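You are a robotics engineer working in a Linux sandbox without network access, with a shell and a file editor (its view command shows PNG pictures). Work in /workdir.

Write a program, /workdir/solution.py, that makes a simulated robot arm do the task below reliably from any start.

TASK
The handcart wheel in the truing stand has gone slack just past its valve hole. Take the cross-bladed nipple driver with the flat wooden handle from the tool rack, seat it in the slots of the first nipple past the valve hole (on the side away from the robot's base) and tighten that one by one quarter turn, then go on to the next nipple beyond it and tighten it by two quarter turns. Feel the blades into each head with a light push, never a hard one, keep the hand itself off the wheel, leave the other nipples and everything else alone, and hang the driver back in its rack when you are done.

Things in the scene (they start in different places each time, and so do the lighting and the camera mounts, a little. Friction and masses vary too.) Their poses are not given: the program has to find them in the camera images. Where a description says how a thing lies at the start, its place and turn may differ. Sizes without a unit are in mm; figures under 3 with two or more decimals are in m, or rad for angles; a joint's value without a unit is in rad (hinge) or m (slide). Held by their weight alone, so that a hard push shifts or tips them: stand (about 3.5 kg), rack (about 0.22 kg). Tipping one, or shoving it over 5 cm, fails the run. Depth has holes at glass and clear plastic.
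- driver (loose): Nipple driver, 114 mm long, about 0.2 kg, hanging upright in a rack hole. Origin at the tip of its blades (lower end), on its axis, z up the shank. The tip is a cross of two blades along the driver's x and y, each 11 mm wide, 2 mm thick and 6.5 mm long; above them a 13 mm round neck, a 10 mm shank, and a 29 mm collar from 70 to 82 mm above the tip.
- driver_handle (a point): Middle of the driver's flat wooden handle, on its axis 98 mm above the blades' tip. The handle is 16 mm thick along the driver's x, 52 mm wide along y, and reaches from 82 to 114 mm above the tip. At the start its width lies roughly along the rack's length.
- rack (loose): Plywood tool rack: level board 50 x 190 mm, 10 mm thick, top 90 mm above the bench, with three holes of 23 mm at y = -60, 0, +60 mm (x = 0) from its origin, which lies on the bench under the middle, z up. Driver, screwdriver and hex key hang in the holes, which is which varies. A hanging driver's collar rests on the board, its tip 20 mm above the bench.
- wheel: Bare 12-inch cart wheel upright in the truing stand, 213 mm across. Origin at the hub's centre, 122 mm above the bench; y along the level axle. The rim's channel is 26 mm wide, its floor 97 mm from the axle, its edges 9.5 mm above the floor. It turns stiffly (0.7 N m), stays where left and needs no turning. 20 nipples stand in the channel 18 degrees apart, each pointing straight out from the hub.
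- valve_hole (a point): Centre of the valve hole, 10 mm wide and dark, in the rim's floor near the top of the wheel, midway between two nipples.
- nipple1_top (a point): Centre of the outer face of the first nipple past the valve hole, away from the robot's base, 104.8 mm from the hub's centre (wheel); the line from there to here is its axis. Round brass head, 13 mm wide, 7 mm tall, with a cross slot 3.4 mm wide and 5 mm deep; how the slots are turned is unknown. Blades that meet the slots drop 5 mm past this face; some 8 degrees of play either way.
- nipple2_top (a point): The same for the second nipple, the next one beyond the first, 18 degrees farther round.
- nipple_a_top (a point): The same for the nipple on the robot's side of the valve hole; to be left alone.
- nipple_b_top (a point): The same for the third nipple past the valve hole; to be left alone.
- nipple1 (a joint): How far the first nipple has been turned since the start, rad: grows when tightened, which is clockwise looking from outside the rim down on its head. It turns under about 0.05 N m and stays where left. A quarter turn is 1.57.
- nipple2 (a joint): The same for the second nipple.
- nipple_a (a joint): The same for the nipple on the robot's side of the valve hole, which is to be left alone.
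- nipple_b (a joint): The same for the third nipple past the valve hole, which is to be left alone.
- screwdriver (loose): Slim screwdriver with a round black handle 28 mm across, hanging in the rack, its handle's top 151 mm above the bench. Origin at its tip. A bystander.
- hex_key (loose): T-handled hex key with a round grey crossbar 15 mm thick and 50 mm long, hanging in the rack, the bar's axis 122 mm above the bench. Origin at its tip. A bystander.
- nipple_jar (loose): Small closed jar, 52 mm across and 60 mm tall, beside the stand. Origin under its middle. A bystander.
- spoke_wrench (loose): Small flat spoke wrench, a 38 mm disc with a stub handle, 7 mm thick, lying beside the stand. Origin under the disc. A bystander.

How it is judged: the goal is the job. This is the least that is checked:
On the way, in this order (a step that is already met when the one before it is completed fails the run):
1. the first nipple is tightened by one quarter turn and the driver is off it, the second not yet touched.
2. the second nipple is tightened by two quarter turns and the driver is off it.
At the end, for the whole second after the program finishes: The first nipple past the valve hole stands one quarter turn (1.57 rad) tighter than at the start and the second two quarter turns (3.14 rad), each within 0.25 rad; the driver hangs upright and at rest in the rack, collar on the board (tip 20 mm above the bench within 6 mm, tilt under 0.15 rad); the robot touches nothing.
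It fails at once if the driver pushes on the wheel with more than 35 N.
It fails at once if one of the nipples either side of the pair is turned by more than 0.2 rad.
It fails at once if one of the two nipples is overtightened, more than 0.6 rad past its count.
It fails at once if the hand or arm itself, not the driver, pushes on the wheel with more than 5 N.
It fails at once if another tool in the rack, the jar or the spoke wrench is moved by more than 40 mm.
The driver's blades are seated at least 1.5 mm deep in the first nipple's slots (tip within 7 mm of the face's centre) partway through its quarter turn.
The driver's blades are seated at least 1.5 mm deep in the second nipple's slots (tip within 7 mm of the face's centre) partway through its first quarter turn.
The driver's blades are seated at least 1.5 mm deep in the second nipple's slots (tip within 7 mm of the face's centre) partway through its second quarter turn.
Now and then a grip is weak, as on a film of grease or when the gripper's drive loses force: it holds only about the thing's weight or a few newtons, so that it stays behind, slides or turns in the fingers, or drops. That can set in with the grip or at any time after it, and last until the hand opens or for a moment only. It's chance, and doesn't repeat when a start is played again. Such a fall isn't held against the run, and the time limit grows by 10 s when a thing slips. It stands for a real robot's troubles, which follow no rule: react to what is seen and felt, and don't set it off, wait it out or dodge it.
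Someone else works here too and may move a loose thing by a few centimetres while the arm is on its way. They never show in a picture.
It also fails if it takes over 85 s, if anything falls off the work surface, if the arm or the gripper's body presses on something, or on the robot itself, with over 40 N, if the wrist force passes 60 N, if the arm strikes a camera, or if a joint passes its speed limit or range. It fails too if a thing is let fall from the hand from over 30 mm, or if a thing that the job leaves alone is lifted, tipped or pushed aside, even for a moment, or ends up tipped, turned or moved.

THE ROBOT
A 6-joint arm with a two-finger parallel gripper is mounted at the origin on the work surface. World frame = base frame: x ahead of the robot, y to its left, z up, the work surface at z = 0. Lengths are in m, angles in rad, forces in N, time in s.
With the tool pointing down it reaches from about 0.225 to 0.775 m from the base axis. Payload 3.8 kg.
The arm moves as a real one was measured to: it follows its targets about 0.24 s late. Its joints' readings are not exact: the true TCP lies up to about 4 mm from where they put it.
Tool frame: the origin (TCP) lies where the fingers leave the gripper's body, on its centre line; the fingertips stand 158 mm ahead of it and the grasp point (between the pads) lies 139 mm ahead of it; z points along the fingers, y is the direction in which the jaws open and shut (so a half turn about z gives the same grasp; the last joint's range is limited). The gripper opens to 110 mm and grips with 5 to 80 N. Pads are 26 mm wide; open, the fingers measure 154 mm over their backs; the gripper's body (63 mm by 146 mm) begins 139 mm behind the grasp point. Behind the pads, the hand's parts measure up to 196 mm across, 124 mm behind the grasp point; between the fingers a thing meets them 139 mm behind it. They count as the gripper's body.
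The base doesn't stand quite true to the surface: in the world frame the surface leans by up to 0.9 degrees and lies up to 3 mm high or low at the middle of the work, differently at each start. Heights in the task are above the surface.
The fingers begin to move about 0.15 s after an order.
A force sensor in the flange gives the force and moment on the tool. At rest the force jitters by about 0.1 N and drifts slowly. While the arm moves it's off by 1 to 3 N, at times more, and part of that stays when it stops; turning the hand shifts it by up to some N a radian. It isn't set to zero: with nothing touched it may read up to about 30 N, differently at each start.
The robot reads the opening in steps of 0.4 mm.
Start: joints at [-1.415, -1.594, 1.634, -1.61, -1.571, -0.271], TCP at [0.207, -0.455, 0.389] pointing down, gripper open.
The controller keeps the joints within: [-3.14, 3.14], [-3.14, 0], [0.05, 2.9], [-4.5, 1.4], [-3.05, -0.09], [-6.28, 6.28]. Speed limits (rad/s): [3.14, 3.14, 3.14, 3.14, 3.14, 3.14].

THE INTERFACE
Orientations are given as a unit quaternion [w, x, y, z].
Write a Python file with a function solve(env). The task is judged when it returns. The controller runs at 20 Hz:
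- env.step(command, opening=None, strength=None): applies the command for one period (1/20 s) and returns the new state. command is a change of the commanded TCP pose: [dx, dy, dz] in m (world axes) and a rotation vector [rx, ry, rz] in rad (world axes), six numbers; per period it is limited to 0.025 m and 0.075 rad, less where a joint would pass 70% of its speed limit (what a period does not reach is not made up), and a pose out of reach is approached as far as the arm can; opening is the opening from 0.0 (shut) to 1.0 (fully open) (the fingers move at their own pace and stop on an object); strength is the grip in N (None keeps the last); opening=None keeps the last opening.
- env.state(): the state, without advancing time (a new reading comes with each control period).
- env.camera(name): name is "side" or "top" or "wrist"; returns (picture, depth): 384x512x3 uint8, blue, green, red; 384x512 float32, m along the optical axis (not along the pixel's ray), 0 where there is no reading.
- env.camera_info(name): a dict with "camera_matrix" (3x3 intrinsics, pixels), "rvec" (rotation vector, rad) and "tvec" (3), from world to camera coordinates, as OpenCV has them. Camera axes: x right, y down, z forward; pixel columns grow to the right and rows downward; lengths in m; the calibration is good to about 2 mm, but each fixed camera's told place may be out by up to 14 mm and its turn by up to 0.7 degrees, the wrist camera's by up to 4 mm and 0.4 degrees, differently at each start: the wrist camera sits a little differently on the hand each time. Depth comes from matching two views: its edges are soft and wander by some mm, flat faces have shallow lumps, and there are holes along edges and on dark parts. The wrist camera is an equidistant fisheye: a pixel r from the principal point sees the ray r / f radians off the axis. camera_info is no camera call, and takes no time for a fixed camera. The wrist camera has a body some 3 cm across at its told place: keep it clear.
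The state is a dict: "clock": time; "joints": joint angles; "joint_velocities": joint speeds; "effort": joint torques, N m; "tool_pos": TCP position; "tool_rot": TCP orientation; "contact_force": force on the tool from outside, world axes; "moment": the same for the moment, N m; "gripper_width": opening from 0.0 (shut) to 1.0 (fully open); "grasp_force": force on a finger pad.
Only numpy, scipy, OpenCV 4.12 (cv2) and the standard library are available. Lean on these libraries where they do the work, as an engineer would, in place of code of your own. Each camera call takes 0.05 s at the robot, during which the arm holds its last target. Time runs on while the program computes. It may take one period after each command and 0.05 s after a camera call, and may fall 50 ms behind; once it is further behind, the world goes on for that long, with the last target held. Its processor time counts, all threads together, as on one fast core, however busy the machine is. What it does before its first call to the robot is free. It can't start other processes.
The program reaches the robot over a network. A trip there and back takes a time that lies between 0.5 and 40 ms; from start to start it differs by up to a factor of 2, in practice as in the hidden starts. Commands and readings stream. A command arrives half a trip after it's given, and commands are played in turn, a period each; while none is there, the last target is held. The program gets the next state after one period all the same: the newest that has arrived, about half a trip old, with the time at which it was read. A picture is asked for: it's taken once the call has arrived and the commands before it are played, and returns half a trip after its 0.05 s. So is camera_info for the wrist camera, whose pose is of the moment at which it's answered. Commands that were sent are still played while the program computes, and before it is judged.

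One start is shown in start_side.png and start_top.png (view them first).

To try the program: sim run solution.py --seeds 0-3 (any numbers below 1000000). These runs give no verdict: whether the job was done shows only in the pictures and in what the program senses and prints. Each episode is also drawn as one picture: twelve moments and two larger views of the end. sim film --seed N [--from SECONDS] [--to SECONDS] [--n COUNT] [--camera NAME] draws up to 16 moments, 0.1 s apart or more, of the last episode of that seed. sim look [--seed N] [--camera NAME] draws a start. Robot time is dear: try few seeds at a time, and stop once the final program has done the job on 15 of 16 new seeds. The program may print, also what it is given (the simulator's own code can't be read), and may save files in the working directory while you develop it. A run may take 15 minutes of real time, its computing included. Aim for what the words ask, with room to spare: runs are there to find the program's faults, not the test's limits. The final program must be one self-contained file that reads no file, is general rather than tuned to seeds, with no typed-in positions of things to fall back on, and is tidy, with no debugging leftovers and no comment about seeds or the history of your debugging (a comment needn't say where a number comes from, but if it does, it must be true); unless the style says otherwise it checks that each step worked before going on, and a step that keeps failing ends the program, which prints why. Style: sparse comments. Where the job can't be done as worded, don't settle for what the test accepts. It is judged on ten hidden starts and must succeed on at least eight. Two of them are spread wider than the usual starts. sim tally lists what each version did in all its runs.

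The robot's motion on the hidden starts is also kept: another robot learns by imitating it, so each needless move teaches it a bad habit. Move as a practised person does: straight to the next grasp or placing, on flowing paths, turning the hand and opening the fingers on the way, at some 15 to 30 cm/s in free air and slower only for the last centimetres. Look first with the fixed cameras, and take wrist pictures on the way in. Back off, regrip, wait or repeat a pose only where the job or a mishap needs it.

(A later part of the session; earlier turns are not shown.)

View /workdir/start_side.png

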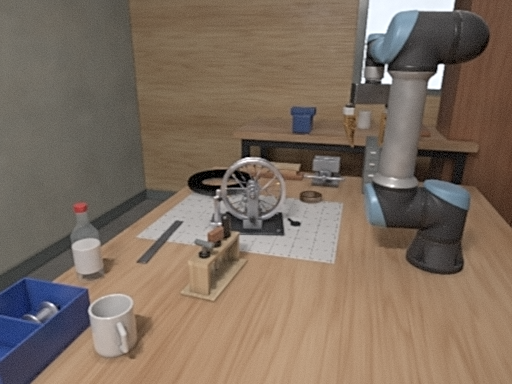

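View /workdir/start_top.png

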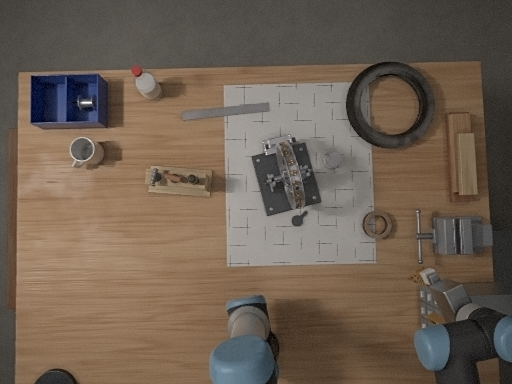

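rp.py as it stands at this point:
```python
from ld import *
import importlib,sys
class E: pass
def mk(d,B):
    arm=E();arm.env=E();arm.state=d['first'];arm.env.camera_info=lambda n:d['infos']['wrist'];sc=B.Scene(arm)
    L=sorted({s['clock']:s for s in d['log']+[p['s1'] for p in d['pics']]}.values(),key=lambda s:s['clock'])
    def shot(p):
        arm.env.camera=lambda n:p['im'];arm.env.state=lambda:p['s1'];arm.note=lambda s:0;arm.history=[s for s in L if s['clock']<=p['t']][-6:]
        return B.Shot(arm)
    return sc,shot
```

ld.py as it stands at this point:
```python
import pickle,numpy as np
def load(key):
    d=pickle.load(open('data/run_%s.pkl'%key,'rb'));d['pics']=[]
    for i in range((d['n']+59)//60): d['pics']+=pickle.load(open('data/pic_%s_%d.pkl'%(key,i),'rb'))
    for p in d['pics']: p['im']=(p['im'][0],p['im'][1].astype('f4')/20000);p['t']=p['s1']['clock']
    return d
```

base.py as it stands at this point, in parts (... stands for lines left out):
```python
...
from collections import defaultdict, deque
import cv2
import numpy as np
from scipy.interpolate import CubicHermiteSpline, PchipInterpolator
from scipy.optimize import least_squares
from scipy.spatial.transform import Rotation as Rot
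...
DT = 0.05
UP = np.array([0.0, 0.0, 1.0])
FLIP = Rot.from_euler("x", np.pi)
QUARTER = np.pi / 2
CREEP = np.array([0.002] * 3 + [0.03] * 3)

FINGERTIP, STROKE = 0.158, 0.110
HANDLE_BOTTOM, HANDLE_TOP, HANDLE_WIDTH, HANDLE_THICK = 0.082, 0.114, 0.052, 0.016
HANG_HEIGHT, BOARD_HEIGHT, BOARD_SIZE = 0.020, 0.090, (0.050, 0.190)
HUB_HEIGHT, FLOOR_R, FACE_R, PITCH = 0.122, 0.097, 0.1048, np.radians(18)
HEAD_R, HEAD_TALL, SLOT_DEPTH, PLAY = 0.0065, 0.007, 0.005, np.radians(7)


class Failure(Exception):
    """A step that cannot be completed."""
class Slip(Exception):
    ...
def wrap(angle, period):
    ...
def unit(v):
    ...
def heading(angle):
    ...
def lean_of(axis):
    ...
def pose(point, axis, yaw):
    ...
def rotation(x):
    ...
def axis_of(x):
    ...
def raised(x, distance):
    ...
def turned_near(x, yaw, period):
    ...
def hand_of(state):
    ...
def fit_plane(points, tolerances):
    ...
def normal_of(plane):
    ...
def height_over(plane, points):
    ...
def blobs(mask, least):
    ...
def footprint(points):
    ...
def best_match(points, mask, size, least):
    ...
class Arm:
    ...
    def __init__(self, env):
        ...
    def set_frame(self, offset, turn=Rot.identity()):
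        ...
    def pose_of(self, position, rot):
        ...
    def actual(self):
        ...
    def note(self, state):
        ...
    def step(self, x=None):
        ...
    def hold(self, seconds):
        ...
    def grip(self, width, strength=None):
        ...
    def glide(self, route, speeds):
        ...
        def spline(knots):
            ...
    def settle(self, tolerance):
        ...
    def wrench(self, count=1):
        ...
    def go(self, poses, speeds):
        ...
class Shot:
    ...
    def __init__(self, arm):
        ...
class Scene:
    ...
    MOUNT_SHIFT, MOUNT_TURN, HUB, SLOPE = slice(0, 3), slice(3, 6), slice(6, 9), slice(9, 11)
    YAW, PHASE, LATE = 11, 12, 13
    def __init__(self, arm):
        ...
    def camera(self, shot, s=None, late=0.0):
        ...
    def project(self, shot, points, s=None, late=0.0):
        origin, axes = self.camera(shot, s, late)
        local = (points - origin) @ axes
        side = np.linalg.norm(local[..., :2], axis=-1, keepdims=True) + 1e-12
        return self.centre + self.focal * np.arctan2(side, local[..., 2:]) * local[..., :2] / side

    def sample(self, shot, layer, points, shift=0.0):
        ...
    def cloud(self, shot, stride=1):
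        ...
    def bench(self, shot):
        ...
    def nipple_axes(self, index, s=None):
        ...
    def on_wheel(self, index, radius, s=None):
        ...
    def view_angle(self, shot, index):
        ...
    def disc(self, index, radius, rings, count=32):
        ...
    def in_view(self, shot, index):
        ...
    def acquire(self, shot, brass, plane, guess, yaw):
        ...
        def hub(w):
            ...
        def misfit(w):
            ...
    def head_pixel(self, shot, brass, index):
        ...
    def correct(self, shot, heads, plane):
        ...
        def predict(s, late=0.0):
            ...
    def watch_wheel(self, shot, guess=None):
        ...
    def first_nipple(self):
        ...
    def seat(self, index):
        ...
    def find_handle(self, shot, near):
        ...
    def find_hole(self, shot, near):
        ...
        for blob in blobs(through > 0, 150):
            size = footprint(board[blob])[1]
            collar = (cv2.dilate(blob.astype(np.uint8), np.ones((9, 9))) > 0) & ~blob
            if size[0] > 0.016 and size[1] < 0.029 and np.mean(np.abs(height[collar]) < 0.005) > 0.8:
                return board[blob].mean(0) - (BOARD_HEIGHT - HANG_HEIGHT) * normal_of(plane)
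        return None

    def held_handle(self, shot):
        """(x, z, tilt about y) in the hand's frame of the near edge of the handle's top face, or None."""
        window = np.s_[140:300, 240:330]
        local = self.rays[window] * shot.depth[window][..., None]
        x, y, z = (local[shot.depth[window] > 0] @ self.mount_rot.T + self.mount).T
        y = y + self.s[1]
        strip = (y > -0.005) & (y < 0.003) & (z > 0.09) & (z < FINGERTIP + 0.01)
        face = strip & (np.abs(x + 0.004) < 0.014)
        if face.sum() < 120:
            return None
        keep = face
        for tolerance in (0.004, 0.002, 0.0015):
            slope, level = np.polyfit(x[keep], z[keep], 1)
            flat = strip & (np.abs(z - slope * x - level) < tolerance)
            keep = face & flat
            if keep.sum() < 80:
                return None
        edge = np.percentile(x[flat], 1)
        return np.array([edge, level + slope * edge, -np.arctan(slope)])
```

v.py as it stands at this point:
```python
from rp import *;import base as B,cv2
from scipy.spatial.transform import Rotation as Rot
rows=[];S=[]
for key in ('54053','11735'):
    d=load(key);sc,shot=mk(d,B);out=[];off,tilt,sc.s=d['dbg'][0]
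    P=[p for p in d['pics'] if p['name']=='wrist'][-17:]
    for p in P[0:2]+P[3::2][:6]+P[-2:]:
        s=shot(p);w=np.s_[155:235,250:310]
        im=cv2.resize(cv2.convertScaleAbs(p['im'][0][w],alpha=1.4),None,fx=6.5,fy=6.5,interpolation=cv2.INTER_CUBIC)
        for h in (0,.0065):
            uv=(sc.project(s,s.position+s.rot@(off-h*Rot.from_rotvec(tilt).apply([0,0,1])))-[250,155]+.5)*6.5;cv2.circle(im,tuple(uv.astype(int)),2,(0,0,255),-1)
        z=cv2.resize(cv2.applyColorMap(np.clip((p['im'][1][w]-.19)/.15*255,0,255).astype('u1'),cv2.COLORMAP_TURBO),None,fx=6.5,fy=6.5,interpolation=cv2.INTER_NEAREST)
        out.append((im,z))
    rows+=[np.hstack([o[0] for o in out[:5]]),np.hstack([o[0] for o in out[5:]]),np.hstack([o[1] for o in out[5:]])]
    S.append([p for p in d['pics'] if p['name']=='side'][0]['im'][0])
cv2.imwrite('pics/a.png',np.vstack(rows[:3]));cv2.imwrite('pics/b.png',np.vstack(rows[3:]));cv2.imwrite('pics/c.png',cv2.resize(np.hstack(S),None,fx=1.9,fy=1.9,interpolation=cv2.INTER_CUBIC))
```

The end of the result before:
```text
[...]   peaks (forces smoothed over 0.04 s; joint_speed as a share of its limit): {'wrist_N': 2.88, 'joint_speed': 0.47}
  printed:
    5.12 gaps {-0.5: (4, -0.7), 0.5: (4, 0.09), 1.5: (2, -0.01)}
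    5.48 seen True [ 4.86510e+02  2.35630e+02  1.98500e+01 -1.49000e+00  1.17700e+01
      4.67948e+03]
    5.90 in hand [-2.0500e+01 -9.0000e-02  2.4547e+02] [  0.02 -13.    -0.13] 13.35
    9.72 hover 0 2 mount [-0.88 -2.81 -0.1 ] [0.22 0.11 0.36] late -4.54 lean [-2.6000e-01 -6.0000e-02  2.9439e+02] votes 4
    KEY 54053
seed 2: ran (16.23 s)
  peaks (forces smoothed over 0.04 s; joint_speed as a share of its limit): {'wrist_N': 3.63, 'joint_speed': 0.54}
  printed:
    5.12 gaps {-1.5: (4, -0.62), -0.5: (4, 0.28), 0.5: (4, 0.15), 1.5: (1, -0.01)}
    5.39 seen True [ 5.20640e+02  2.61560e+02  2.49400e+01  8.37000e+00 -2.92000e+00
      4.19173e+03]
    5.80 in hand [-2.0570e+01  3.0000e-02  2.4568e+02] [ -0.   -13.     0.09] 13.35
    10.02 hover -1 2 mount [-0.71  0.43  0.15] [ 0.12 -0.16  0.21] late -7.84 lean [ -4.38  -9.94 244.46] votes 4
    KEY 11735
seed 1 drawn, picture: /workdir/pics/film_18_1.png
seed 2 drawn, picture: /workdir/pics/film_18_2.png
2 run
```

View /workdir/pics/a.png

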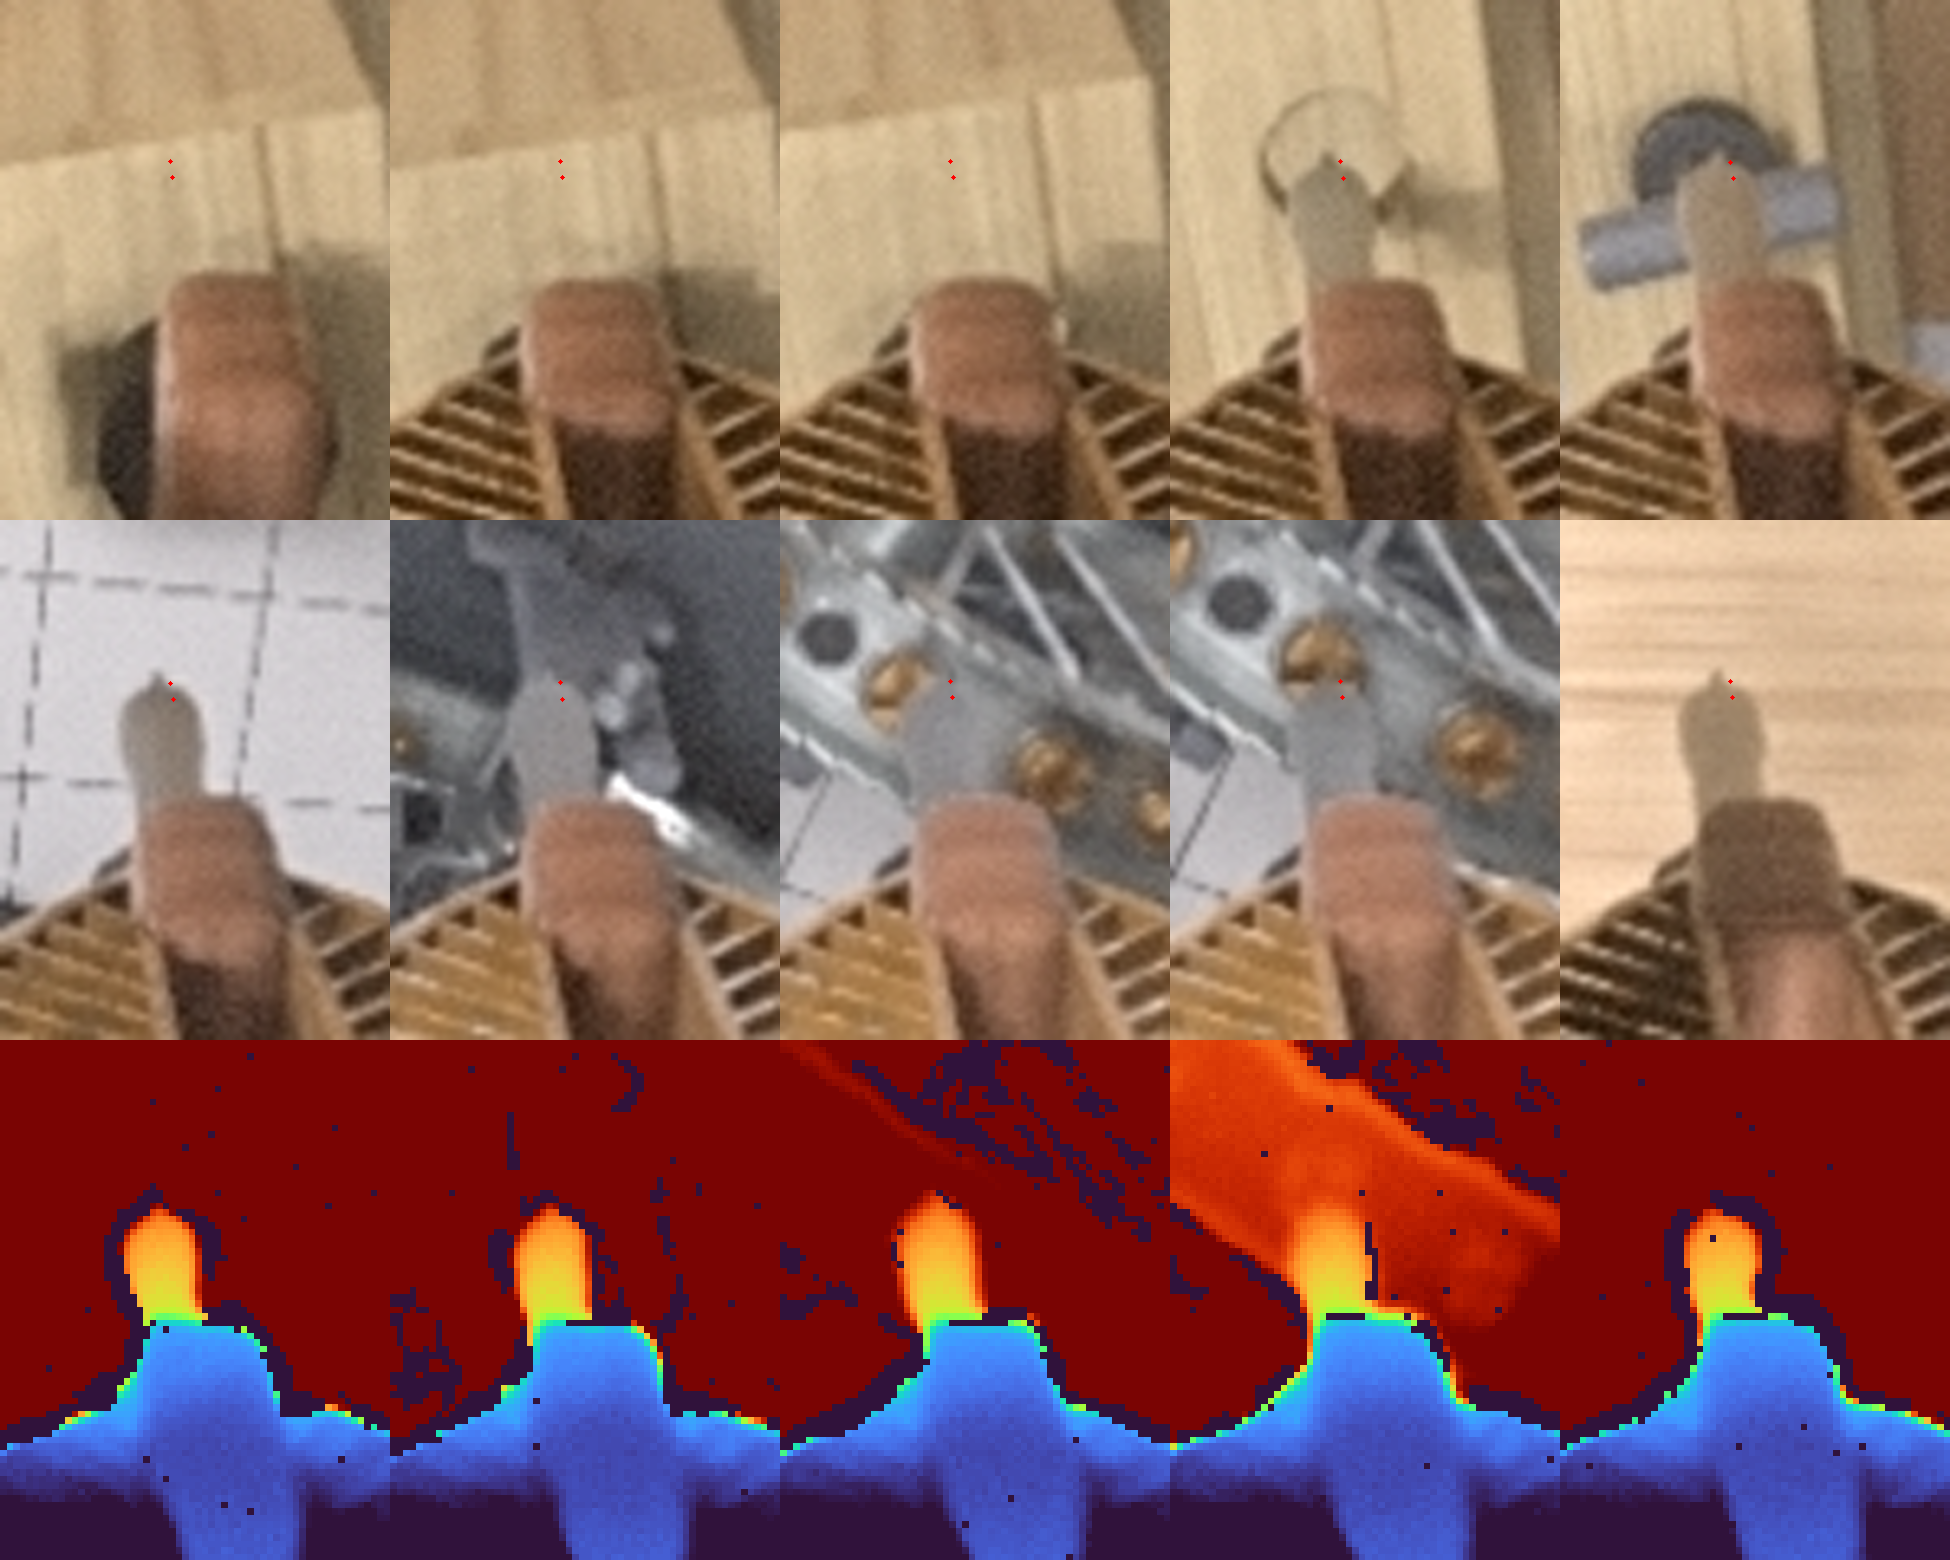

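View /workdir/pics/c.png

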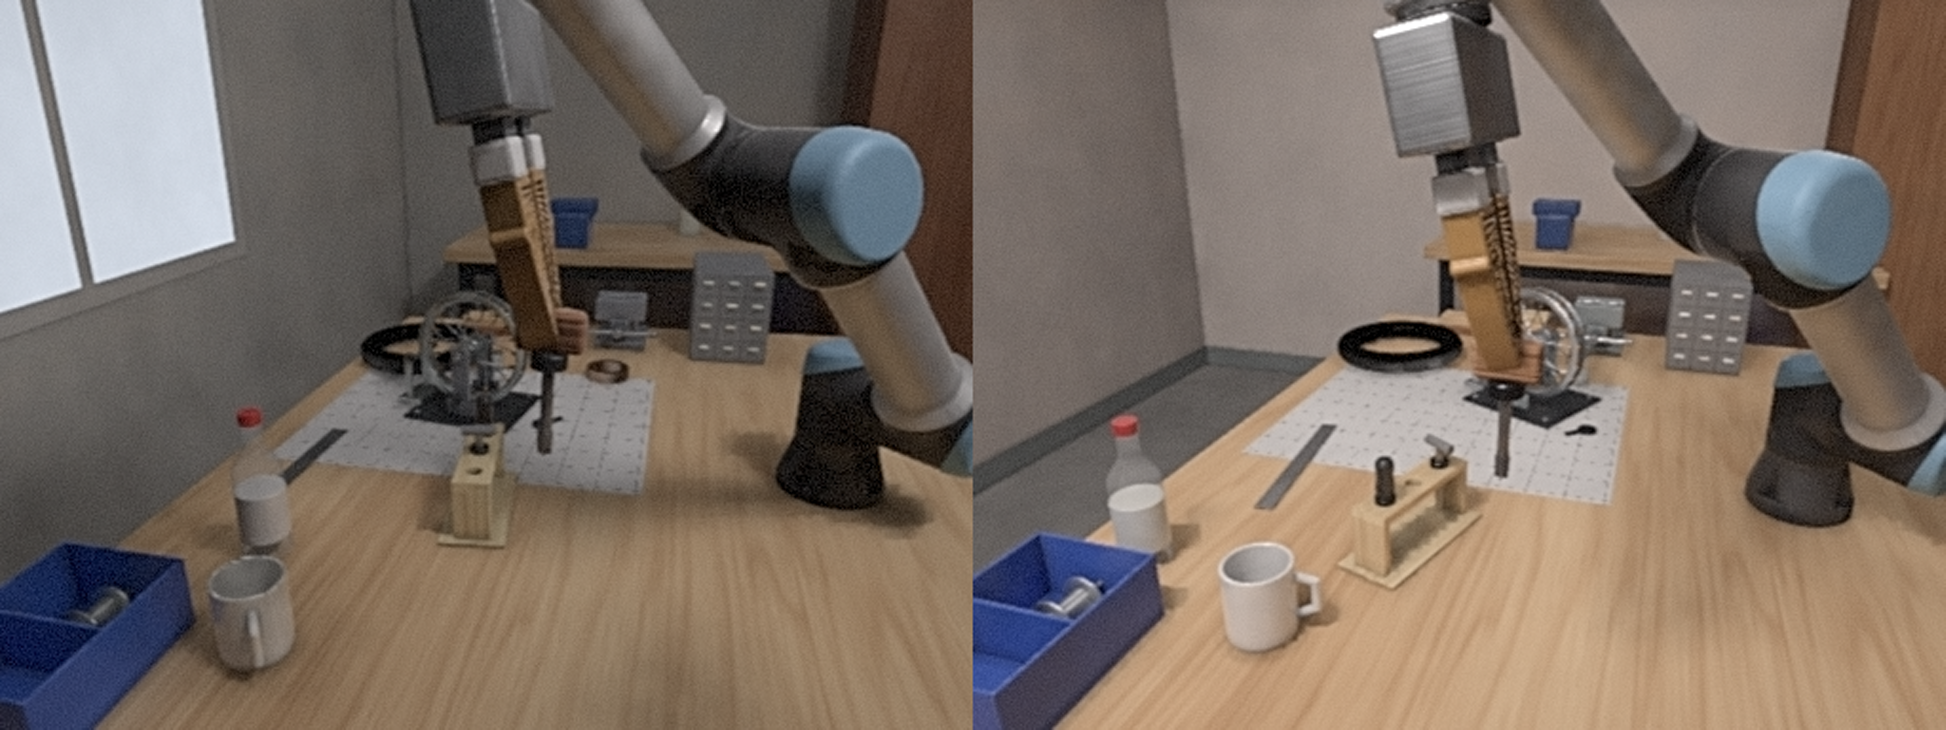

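```bash
cd /workdir; cat > hold.py <<'E'


class Hold:
    """How the driver sits in the fingers, in the hand's frame as the told camera mount has it.

    The parameters are the middle of the handle (x, y, z) and the driver's swing about the hand's y.
    """

    WINDOW = np.s_[130:290, 245:325]
    SHIFTS = np.dstack(np.meshgrid(*[np.arange(-16, 17) * 0.25] * 2))

    def __init__(self, scene, guess):
        self.scene, self.fits, self.last = scene, [], guess
        self.outline = self.score = None

    @staticmethod
    def axes(w):
        return cv2.Rodrigues(np.array([0.0, w[3], 0.0]))[0]

    def tip(self, w):
        return w[:3] + HANDLE_MIDDLE * self.axes(w)[:, 2]

    def fit(self, shot):
        """Fit the handle and shank to the depth between the fingers; None if they aren't there."""
        depth = shot.depth[self.WINDOW]
        points = (self.scene.rays[self.WINDOW] * depth[..., None]) @ self.scene.mount_rot.T + self.scene.mount
        between = (depth > 0) & (np.abs(points[..., 1] - self.last[1]) < 0.0045) & (points[..., 2] > 0.09) & (points[..., 2] < 0.235)
        points = points[between].astype(float)

        def gaps(w):
            x, y, z = ((points - w[:3]) @ self.axes(w)).T
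            corner = np.c_[np.abs(x) - HANDLE_WIDTH / 2, np.abs(z) - HANDLE_TALL / 2] + HANDLE_ROUND
            handle = np.linalg.norm(corner.clip(0), axis=1) + corner.max(1).clip(None, 0) - HANDLE_ROUND
            shank = np.hypot(x, y) - np.where(z > HANDLE_MIDDLE - NECK_TOP, NECK_R, SHANK_R)
            return np.where((z > 0.03) & (z < HANDLE_MIDDLE), shank, handle)

        if len(points) < 150:
            return None
        w = self.last.copy()
        for scale in (0.005, 0.001):
            w[[0, 2, 3]] = least_squares(lambda v: gaps(np.insert(v, 1, w[1])), w[[0, 2, 3]], loss="cauchy", f_scale=scale, x_scale=[1, 1, 20], max_nfev=8).x
        self.quality = np.sum(np.abs(gaps(w)) < 0.001), len(points)
        return w if self.quality[0] > 120 else None

    def pixels(self, points):
        return self.scene.pixels((points - self.scene.mount) @ self.scene.mount_rot)

    def trace(self, shot, w):
        """Add this picture's evidence of where the neck's outline lies."""
        if self.outline is None:
            tip, up = self.tip(w), -self.axes(w)[:, 2]
            side = unit(np.cross(up, self.scene.mount - tip))
            front = np.cross(side, up)
            marks = [(BLADE_LENGTH, NECK_R, np.cos(a) * front + sign * np.sin(a) * side)
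                     for sign in (-1, 1) for a in np.radians(np.arange(20, 90, 7))]
            marks += [(h, NECK_R, sign * side) for sign in (-1, 1) for h in np.arange(0.008, 0.017, 0.002)]
            edge = np.array([tip + h * up + r * out for h, r, out in marks])
            beyond = edge + 0.001 * np.array([out for _, _, out in marks])
            self.outline = tip, self.pixels(edge), unit(self.pixels(beyond) - self.pixels(edge))
            self.score = np.zeros(self.SHIFTS.shape[:2])
        _, edge, normals = self.outline
        grey = cv2.cvtColor(shot.image, cv2.COLOR_BGR2GRAY).astype(np.float32)
        places = self.SHIFTS.reshape(-1, 1, 2) + edge
        inner, outer = (cv2.remap(grey, (places + d * normals).astype(np.float32), None, cv2.INTER_CUBIC) for d in (-0.8, 0.8))
        self.score += np.abs((outer - inner).mean(1)).reshape(self.score.shape)
E
python3 - <<'E'
s=open('/workdir/base.py').read()
s=s.replace('''        local = (points - origin) @ axes
        side =''','''        return self.pixels((points - origin) @ axes)

    def pixels(self, local):
        side =''')
s=s[:s.index("\n    def held_handle")]
s=s.replace("HANG_HEIGHT, BOARD_HEIGHT","HANDLE_MIDDLE, HANDLE_TALL, HANDLE_ROUND = 0.098, 0.032, 0.004\nBLADE_LENGTH, NECK_TOP, NECK_R, SHANK_R = 0.0065, 0.02, 0.0065, 0.005\nHANG_HEIGHT, BOARD_HEIGHT",1)
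open('/workdir/base.py','w').write(s)
E
cat base.py hold.py > lib.py
cat > v.py <<'E'
from rp import *;import lib as B,cv2,time
from scipy.spatial.transform import Rotation as Rot
np.set_printoptions(precision=2,suppress=True,linewidth=200)
out=[]
for key in ('54053','11735'):
    d=load(key);sc,shot=mk(d,B);off,tilt,s0=d['dbg'][0]
    P=[p for p in d['pics'] if p['name']=='wrist'][-17:]
    mid=off-.098*Rot.from_rotvec(tilt).apply([0,0,1]);Rc=sc.mount_rot@Rot.from_rotvec(s0[3:6]).as_matrix()
    cv=lambda p:sc.mount+sc.mount_rot@Rc.T@(p-sc.mount-s0[:3])
    h=B.Hold(sc,np.r_[cv(mid),tilt[1]]);print('guess',h.last*1e3,cv(off)*1e3);acc=[]
    h.last[1]=-d['dbg'][1][1]
    for i,p in enumerate(P):
        s=shot(p);t=time.time();w=h.fit(s);t=time.time()-t;o=''
        if i>=5:
            old=0 if h.score is None else h.score.copy();h.trace(s,w);m=h.score-old;o=(h.SHIFTS.reshape(-1,2)[m.argmax()],m.max().round(1),h.SHIFTS.reshape(-1,2)[h.score.argmax()])
            if m.max()>15: acc.append(p['im'][0])
        print(round(p['t'],2),w*1e3,h.tip(w)*1e3,h.quality,'%.0fms'%(t*1e3),*o)
    im=cv2.resize(cv2.convertScaleAbs(np.mean(acc,0)[165:215,255:300],alpha=1.4),None,fx=16,fy=16,interpolation=cv2.INTER_CUBIC)
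    sh=h.SHIFTS.reshape(-1,2)[h.score.argmax()];tip=h.outline[0];ax=h.axes(w)
    for uv in [*h.outline[1],*h.pixels(np.array([tip,tip-.0055*ax[:,0],tip+.0055*ax[:,1],tip-.0055*ax[:,1]]))]: cv2.circle(im,tuple(((uv+sh-[255,165]+.5)*16).astype(int)),2,(0,0,255),-1)
    out.append(im);print('tip',h.outline[0]*1e3)
cv2.imwrite('pics/a.png',np.hstack(out))
E
python3 v.py
```

View /workdir/pics/a.png

```text
guess [   3.74    0.92  150.11 -226.92] [-17.92   1.18 245.69]
5.48 [   7.47    2.81  151.12 -224.95] [-14.39   2.81 246.65] (np.int64(748), 1835) 21ms
5.9 [   2.56    2.81  153.63 -821.45] [-69.18   2.81 220.39] (np.int64(258), 1339) 13ms
6.17 [   3.01    2.81  153.58 -767.61] [-65.04   2.81 224.1 ] (np.int64(255), 1307) 12ms
6.42 [   5.11    2.81  152.09 -725.27] [-59.89   2.81 225.42] (np.int64(298), 1314) 12ms
6.68 [   6.37    2.81  152.15 -528.85] [-43.08   2.81 236.76] (np.int64(290), 1230) 12ms
6.95 [   8.27    2.81  150.04 -224.27] [-13.52   2.81 245.59] (np.int64(735), 934) 9ms [ 0.25 -0.25] 14.1 [ 0.25 -0.25]
7.22 [   8.23    2.81  150.11 -233.62] [-14.46   2.81 245.45] (np.int64(669), 904) 14ms [-0.25  0.  ] 34.2 [-0.25 -0.25]
7.47 [   8.32    2.81  150.16 -224.86] [-13.53   2.81 245.69] (np.int64(705), 945) 8ms [-0.5 -1. ] 18.8 [-0.5 -0.5]
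7.73 [   8.2     2.81  150.04 -228.18] [-13.97   2.81 245.5 ] (np.int64(695), 911) 9ms [-0.5  -0.75] 26.1 [-0.5 -0.5]
8.0 [   8.19    2.81  150.08 -227.89] [-13.95   2.81 245.54] (np.int64(693), 905) 9ms [-0.25  0.  ] 44.8 [-0.5  -0.25]
8.27 [   8.04    2.81  150.15 -231.9 ] [-14.49   2.81 245.53] (np.int64(669), 896) 9ms [-0.5  -0.25] 34.2 [-0.5  -0.25]
8.53 [   8.1     2.81  150.11 -226.58] [-13.92   2.81 245.6 ] (np.int64(683), 909) 9ms [-0.5 -1. ] 27.7 [-0.5 -0.5]
8.78 [   8.17    2.81  150.22 -233.56] [-14.51   2.81 245.56] (np.int64(700), 927) 12ms [ 0.   -0.75] 31.1 [-0.5 -0.5]
9.04 [   8.24    2.81  150.13 -227.31] [-13.85   2.81 245.61] (np.int64(689), 895) 9ms [ 1.5 -3. ] 9.9 [-0.5 -0.5]
9.31 [   8.1     2.81  150.05 -222.71] [-13.55   2.81 245.63] (np.int64(702), 914) 8ms [-0.5  -1.25] 9.8 [-0.5 -0.5]
9.72 [   8.04    2.81  150.15 -226.9 ] [-14.     2.81 245.64] (np.int64(690), 916) 9ms [-1.  -1.5] 14.7 [-0.5  -0.75]
14.48 [   7.95    2.81  150.27 -228.23] [-14.22   2.81 245.73] (np.int64(706), 906) 9ms [-0.25 -0.25] 32.7 [-0.5  -0.75]
tip [-13.52   2.81 245.59]
guess [   0.7    -2.8   149.91 -226.9 ] [-21.32  -3.06 245.41]
5.8 [   4.21   -0.43  151.72 -219.02] [-17.09  -0.43 247.38] (np.int64(613), 1305) 13ms
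6.06 [   4.45   -0.43  151.52 -208.38] [-15.82  -0.43 247.4 ] (np.int64(597), 1354) 13ms
6.33 [ -18.92   -0.43  147.05 -166.49] [-35.16  -0.43 243.7 ] (np.int64(411), 1316) 13ms
6.59 [   3.48   -0.43  153.23 -367.63] [-31.74  -0.43 244.68] (np.int64(468), 1305) 13ms
6.85 [   4.56   -0.43  151.69 -232.69] [-18.04  -0.43 247.05] (np.int64(660), 1042) 9ms
7.11 [   4.17   -0.43  151.75 -234.98] [-18.65  -0.43 247.06] (np.int64(684), 933) 8ms [1.   1.75] 33.8 [1.   1.75]
7.38 [   4.52   -0.43  151.72 -233.98] [-18.2   -0.43 247.05] (np.int64(669), 895) 9ms [1.   1.25] 40.0 [1.  1.5]
7.63 [   4.64   -0.43  151.84 -232.63] [-17.95  -0.43 247.2 ] (np.int64(683), 875) 9ms [1.25 1.25] 5.9 [1.  1.5]
7.89 [   4.44   -0.43  151.8  -234.29] [-18.31  -0.43 247.13] (np.int64(670), 888) 9ms [1.   1.75] 40.1 [1.  1.5]
8.16 [   4.45   -0.43  151.86 -230.82] [-17.97  -0.43 247.26] (np.int64(690), 883) 9ms [1. 2.] 39.4 [1.   1.75]
8.42 [   4.5    -0.43  151.67 -230.19] [-17.86  -0.43 247.08] (np.int64(685), 897) 9ms [1. 2.] 31.1 [1.   1.75]
8.68 [   4.46   -0.43  151.76 -240.  ] [-18.83  -0.43 246.95] (np.int64(691), 892) 9ms [1.   1.25] 46.0 [1.   1.75]
8.93 [   4.72   -0.43  151.74 -230.02] [-17.63  -0.43 247.16] (np.int64(680), 870) 9ms [0.5  1.75] 26.3 [1.   1.75]
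9.2 [   4.57   -0.43  151.83 -234.84] [-18.24  -0.43 247.14] (np.int64(670), 916) 9ms [0.  3.5] 17.8 [0.75 1.5 ]
9.46 [   4.35   -0.43  151.76 -232.4 ] [-18.22  -0.43 247.12] (np.int64(697), 904) 9ms [ 1.5  -0.75] 36.7 [1.   1.75]
10.02 [   4.45   -0.43  151.85 -236.63] [-18.52  -0.43 247.12] (np.int64(685), 919) 9ms [ 0.75 -0.75] 24.2 [1.  1.5]
14.93 [   4.51   -0.43  151.95 -235.78] [-18.38  -0.43 247.23] (np.int64(685), 893) 9ms [1.   1.75] 26.7 [1.  1.5]
tip [-18.65  -0.43 247.06]
```

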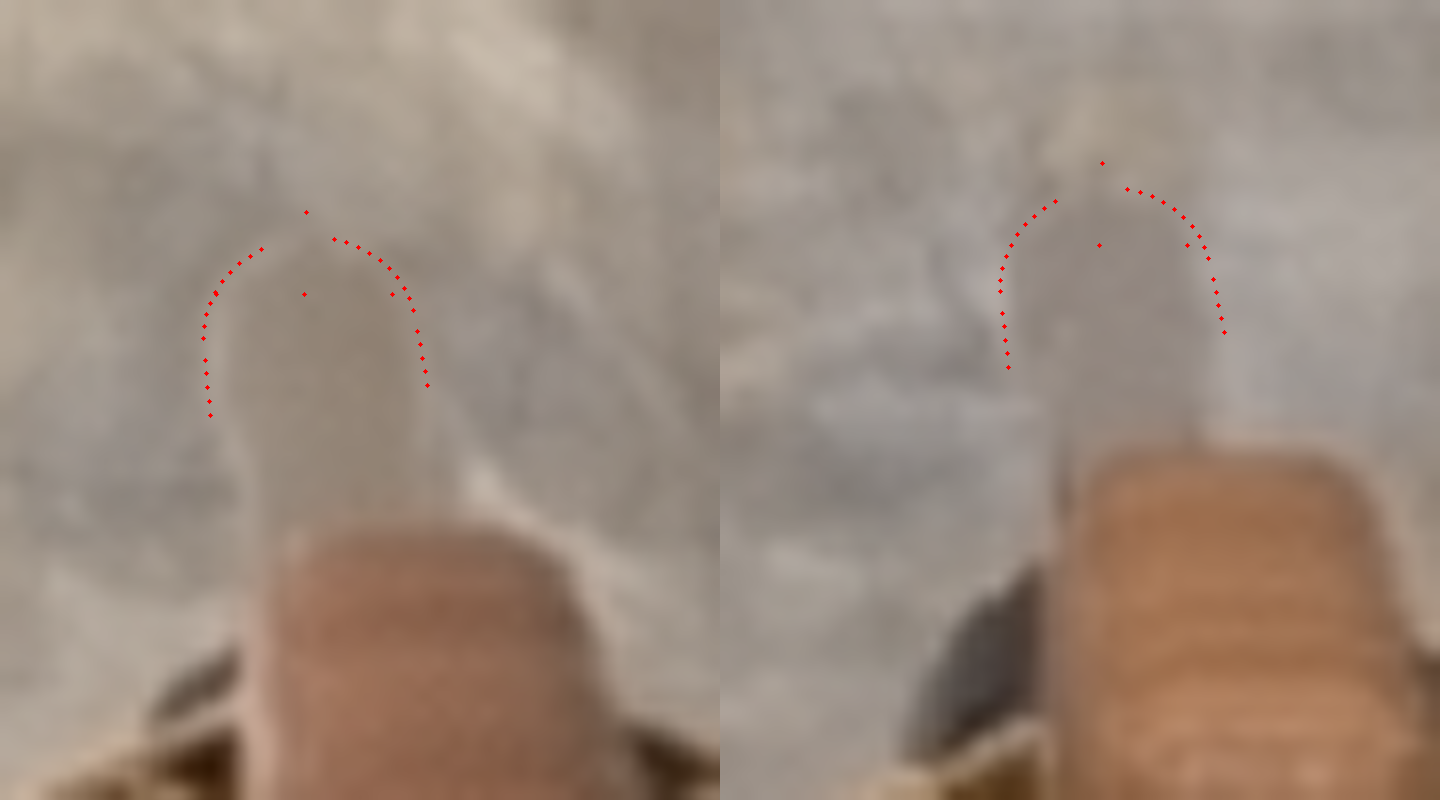

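```bash
cd /workdir; cat > v.py <<'E'
from rp import *;import lib as B,cv2,time
np.set_printoptions(precision=2,suppress=True,linewidth=200)
out=[]
for key,w,ts in (('54053',[.0081,.0028,.1501,-.228],(7.22,8.0,8.27,14.48)),('11735',[.0045,-.0004,.1518,-.232],(7.11,7.38,7.89,8.16,8.68))):
    d=load(key);sc,shot=mk(d,B);w=np.array(w)
    for t in ts:
        p=min([p for p in d['pics'] if p['name']=='wrist'],key=lambda p:abs(p['t']-t));s=shot(p);o=[]
        for r in (.0057,.006,.0063,.0065,.0068):
            B.NECK_R=r;h=B.Hold(sc,w);h.trace(s,w);sh=h.SHIFTS.reshape(-1,2)[h.score.argmax()];o+=[sh,h.score.max().round(0)]
            if r==.0063 and len(out)<8:
                im=cv2.resize(cv2.convertScaleAbs(p['im'][0][168:205,260:290],alpha=1.3),None,fx=16,fy=16,interpolation=cv2.INTER_CUBIC);tip=h.outline[0];ax=h.axes(w)
                for uv in [*h.outline[1],*h.pixels(np.array([tip,tip-.0055*ax[:,0]]))]: cv2.circle(im,tuple(((uv+sh-[260,168]+.5)*16).astype(int)),2,(0,0,255),-1)
                out.append(im)
        print(*o)
cv2.imwrite('pics/a.png',np.vstack([np.hstack(out[:4]),np.hstack(out[4:8])]))
E
python3 v.py
```

View /workdir/pics/a.png

```text
[-0.25 -0.5 ] 35.0 [-0.25 -0.25] 36.0 [-0.25  0.25] 35.0 [-0.25  0.5 ] 34.0 [-0.25  1.  ] 31.0
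[-0.25 -0.5 ] 46.0 [-0.25 -0.25] 47.0 [-0.25  0.25] 46.0 [-0.25  0.5 ] 45.0 [-0.25  1.  ] 41.0
[-1.   -0.75] 24.0 [-0.75 -0.5 ] 28.0 [-0.5  0. ] 32.0 [-0.5   0.25] 34.0 [-0.25  0.5 ] 35.0
[-0.5 -1. ] 32.0 [-0.5 -0.5] 33.0 [-0.5  0. ] 33.0 [-0.25  0.25] 33.0 [-0.25  0.5 ] 30.0
[0.75 0.25] 34.0 [1.  0.5] 36.0 [1. 1.] 36.0 [1.   1.25] 34.0 [1.   1.75] 30.0
[ 0.75 -0.5 ] 36.0 [1. 0.] 40.0 [1.   0.25] 41.0 [1.   0.75] 40.0 [1. 1.] 37.0
[0.75 0.25] 47.0 [1.  0.5] 47.0 [1. 1.] 44.0 [1.25 1.25] 40.0 [1.   1.75] 34.0
[0.75 0.5 ] 40.0 [1.   0.75] 43.0 [1.   1.25] 42.0 [1.  1.5] 39.0 [1.25 1.75] 34.0
[0.25 0.25] 44.0 [0.5 0.5] 45.0 [0.75 0.75] 46.0 [1.   0.75] 46.0 [1.25 1.  ] 44.0
```

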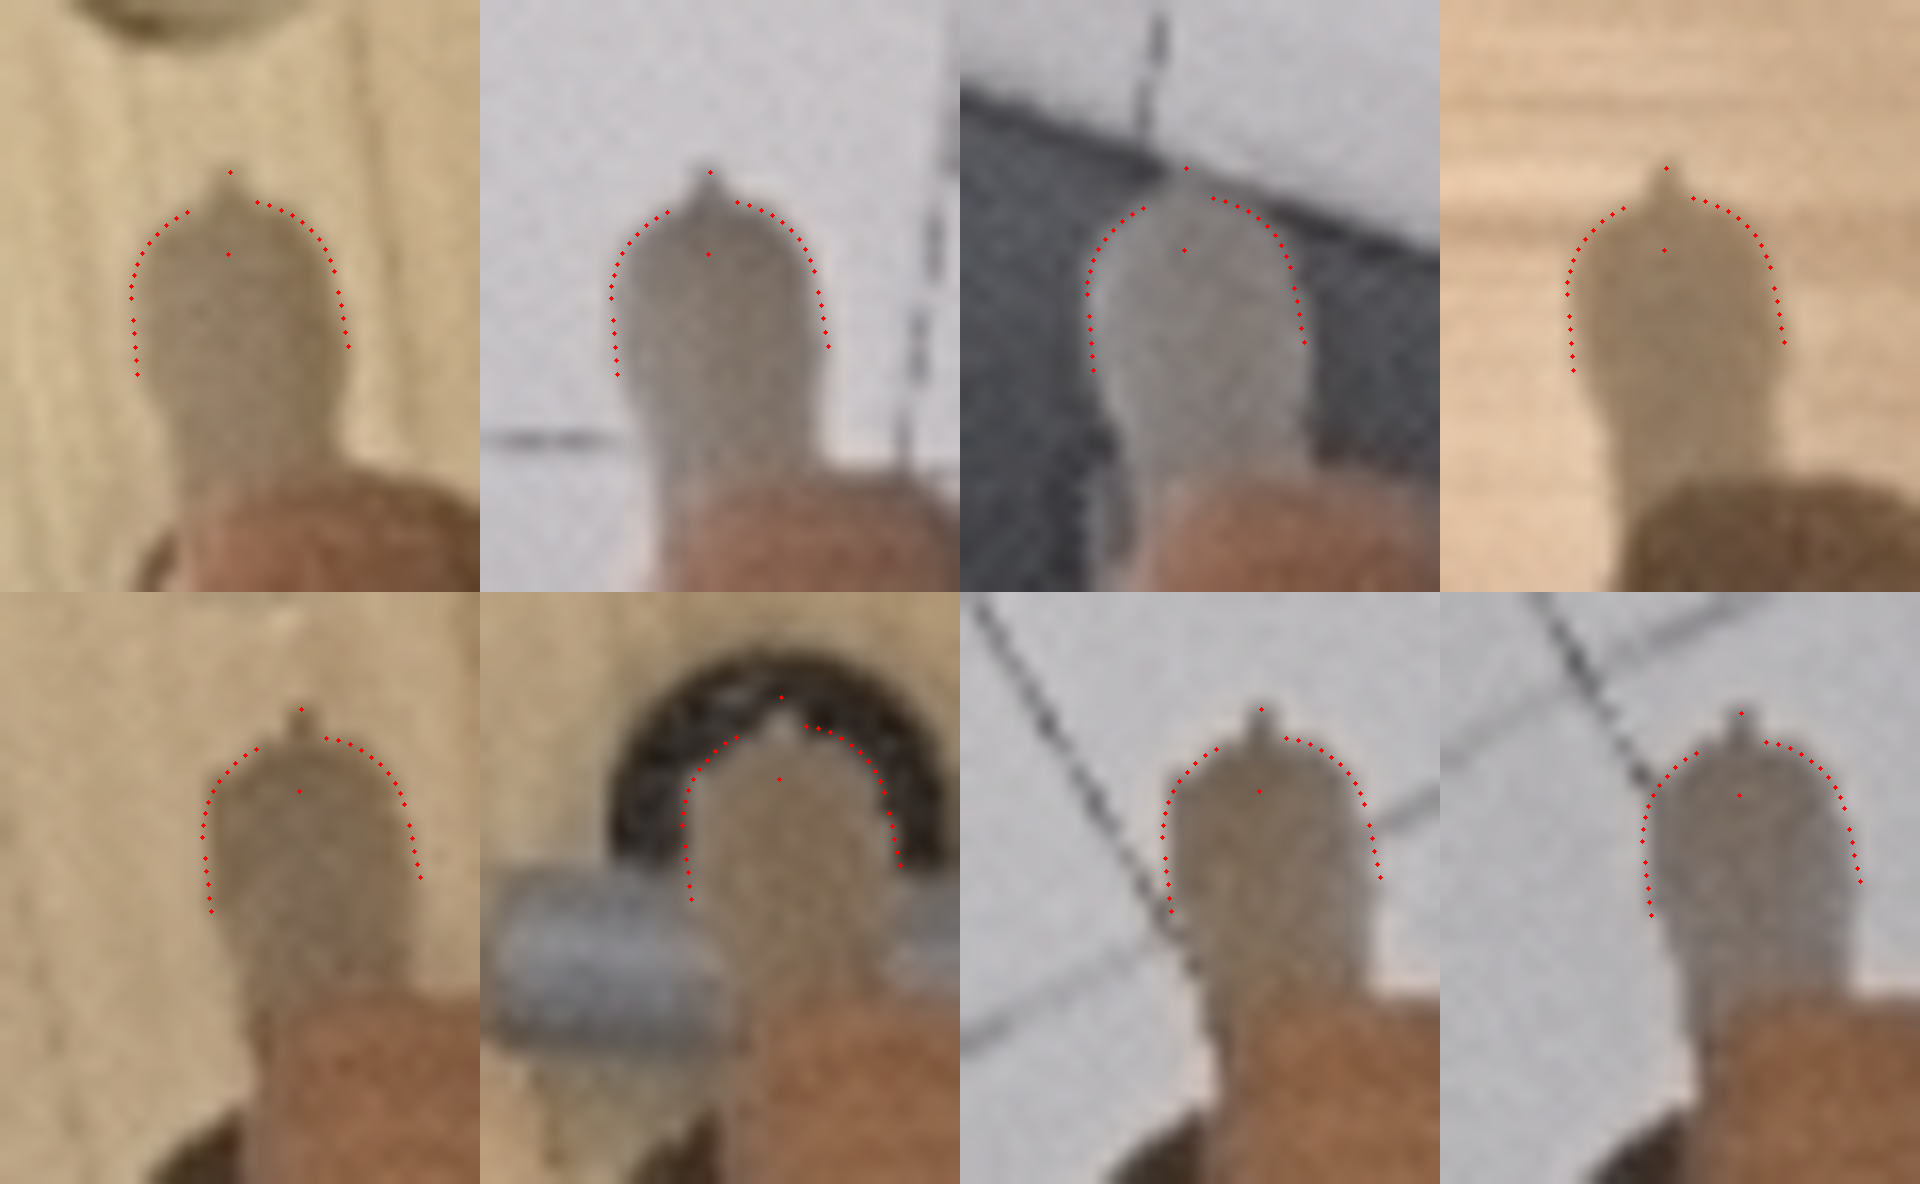

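```bash
cd /workdir; cat > v.py <<'E'
from ld import *
from scipy.spatial.transform import Rotation as Rot
from scipy.optimize import least_squares
np.set_printoptions(precision=4,suppress=True,linewidth=200)
L=sum([pickle.load(open('data/run_%s.pkl'%k,'rb'))['log'] for k in('26109','54053','11735')],[])[::3]
q=np.array([s['joints'] for s in L]);p=np.array([s['tool_pos'] for s in L]);z=Rot.from_quat([s['tool_rot'] for s in L],scalar_first=True).apply([0,0,1])
def stretch(p,z,d1,d4,d5,d6):
    w=p-d6*z;r=np.hypot(w[:,0],w[:,1]);a=np.arctan2(w[:,1],w[:,0])-np.arcsin(d4/r)
    n=np.c_[-np.sin(a),np.cos(a),0*a];f=np.cross(z,n);f/=np.linalg.norm(f,axis=1,keepdims=True)
    return np.linalg.norm(w-d4*n-d5*f-[0,0,d1],axis=1),a
def res(v):
    s,a=stretch(p,z,*v[:4]);return np.r_[s-np.sqrt(v[4]**2+v[5]**2+2*v[4]*v[5]*np.cos(q[:,2])),a-q[:,0]]
s=least_squares(res,[.1625,.1333,.1,.18,.425,.392]);print(s.x,np.abs(s.fun).max())
for r in (.5,.6,.666,.7):
    print(r,[float(stretch(np.array([[r+.247*np.sin(l),0,.222+.247*np.cos(l)]]),-np.array([[np.sin(l),0,np.cos(l)]]),*s.x[:4])[0][0].round(3)) for l in np.radians([-10,0,5,10,18,31])])
E
python3 v.py
```

```text
[0.163  0.134  0.1    0.1835 0.425  0.392 ] 2.475797344914099e-14
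0.5 [0.557, 0.621, 0.651, 0.68, 0.723, 0.786]
0.6 [0.62, 0.689, 0.722, 0.753, 0.8, 0.869]
0.666 [0.667, 0.738, 0.772, 0.804, 0.854, 0.925]
0.7 [0.692, 0.764, 0.799, 0.832, 0.882, 0.955]
```

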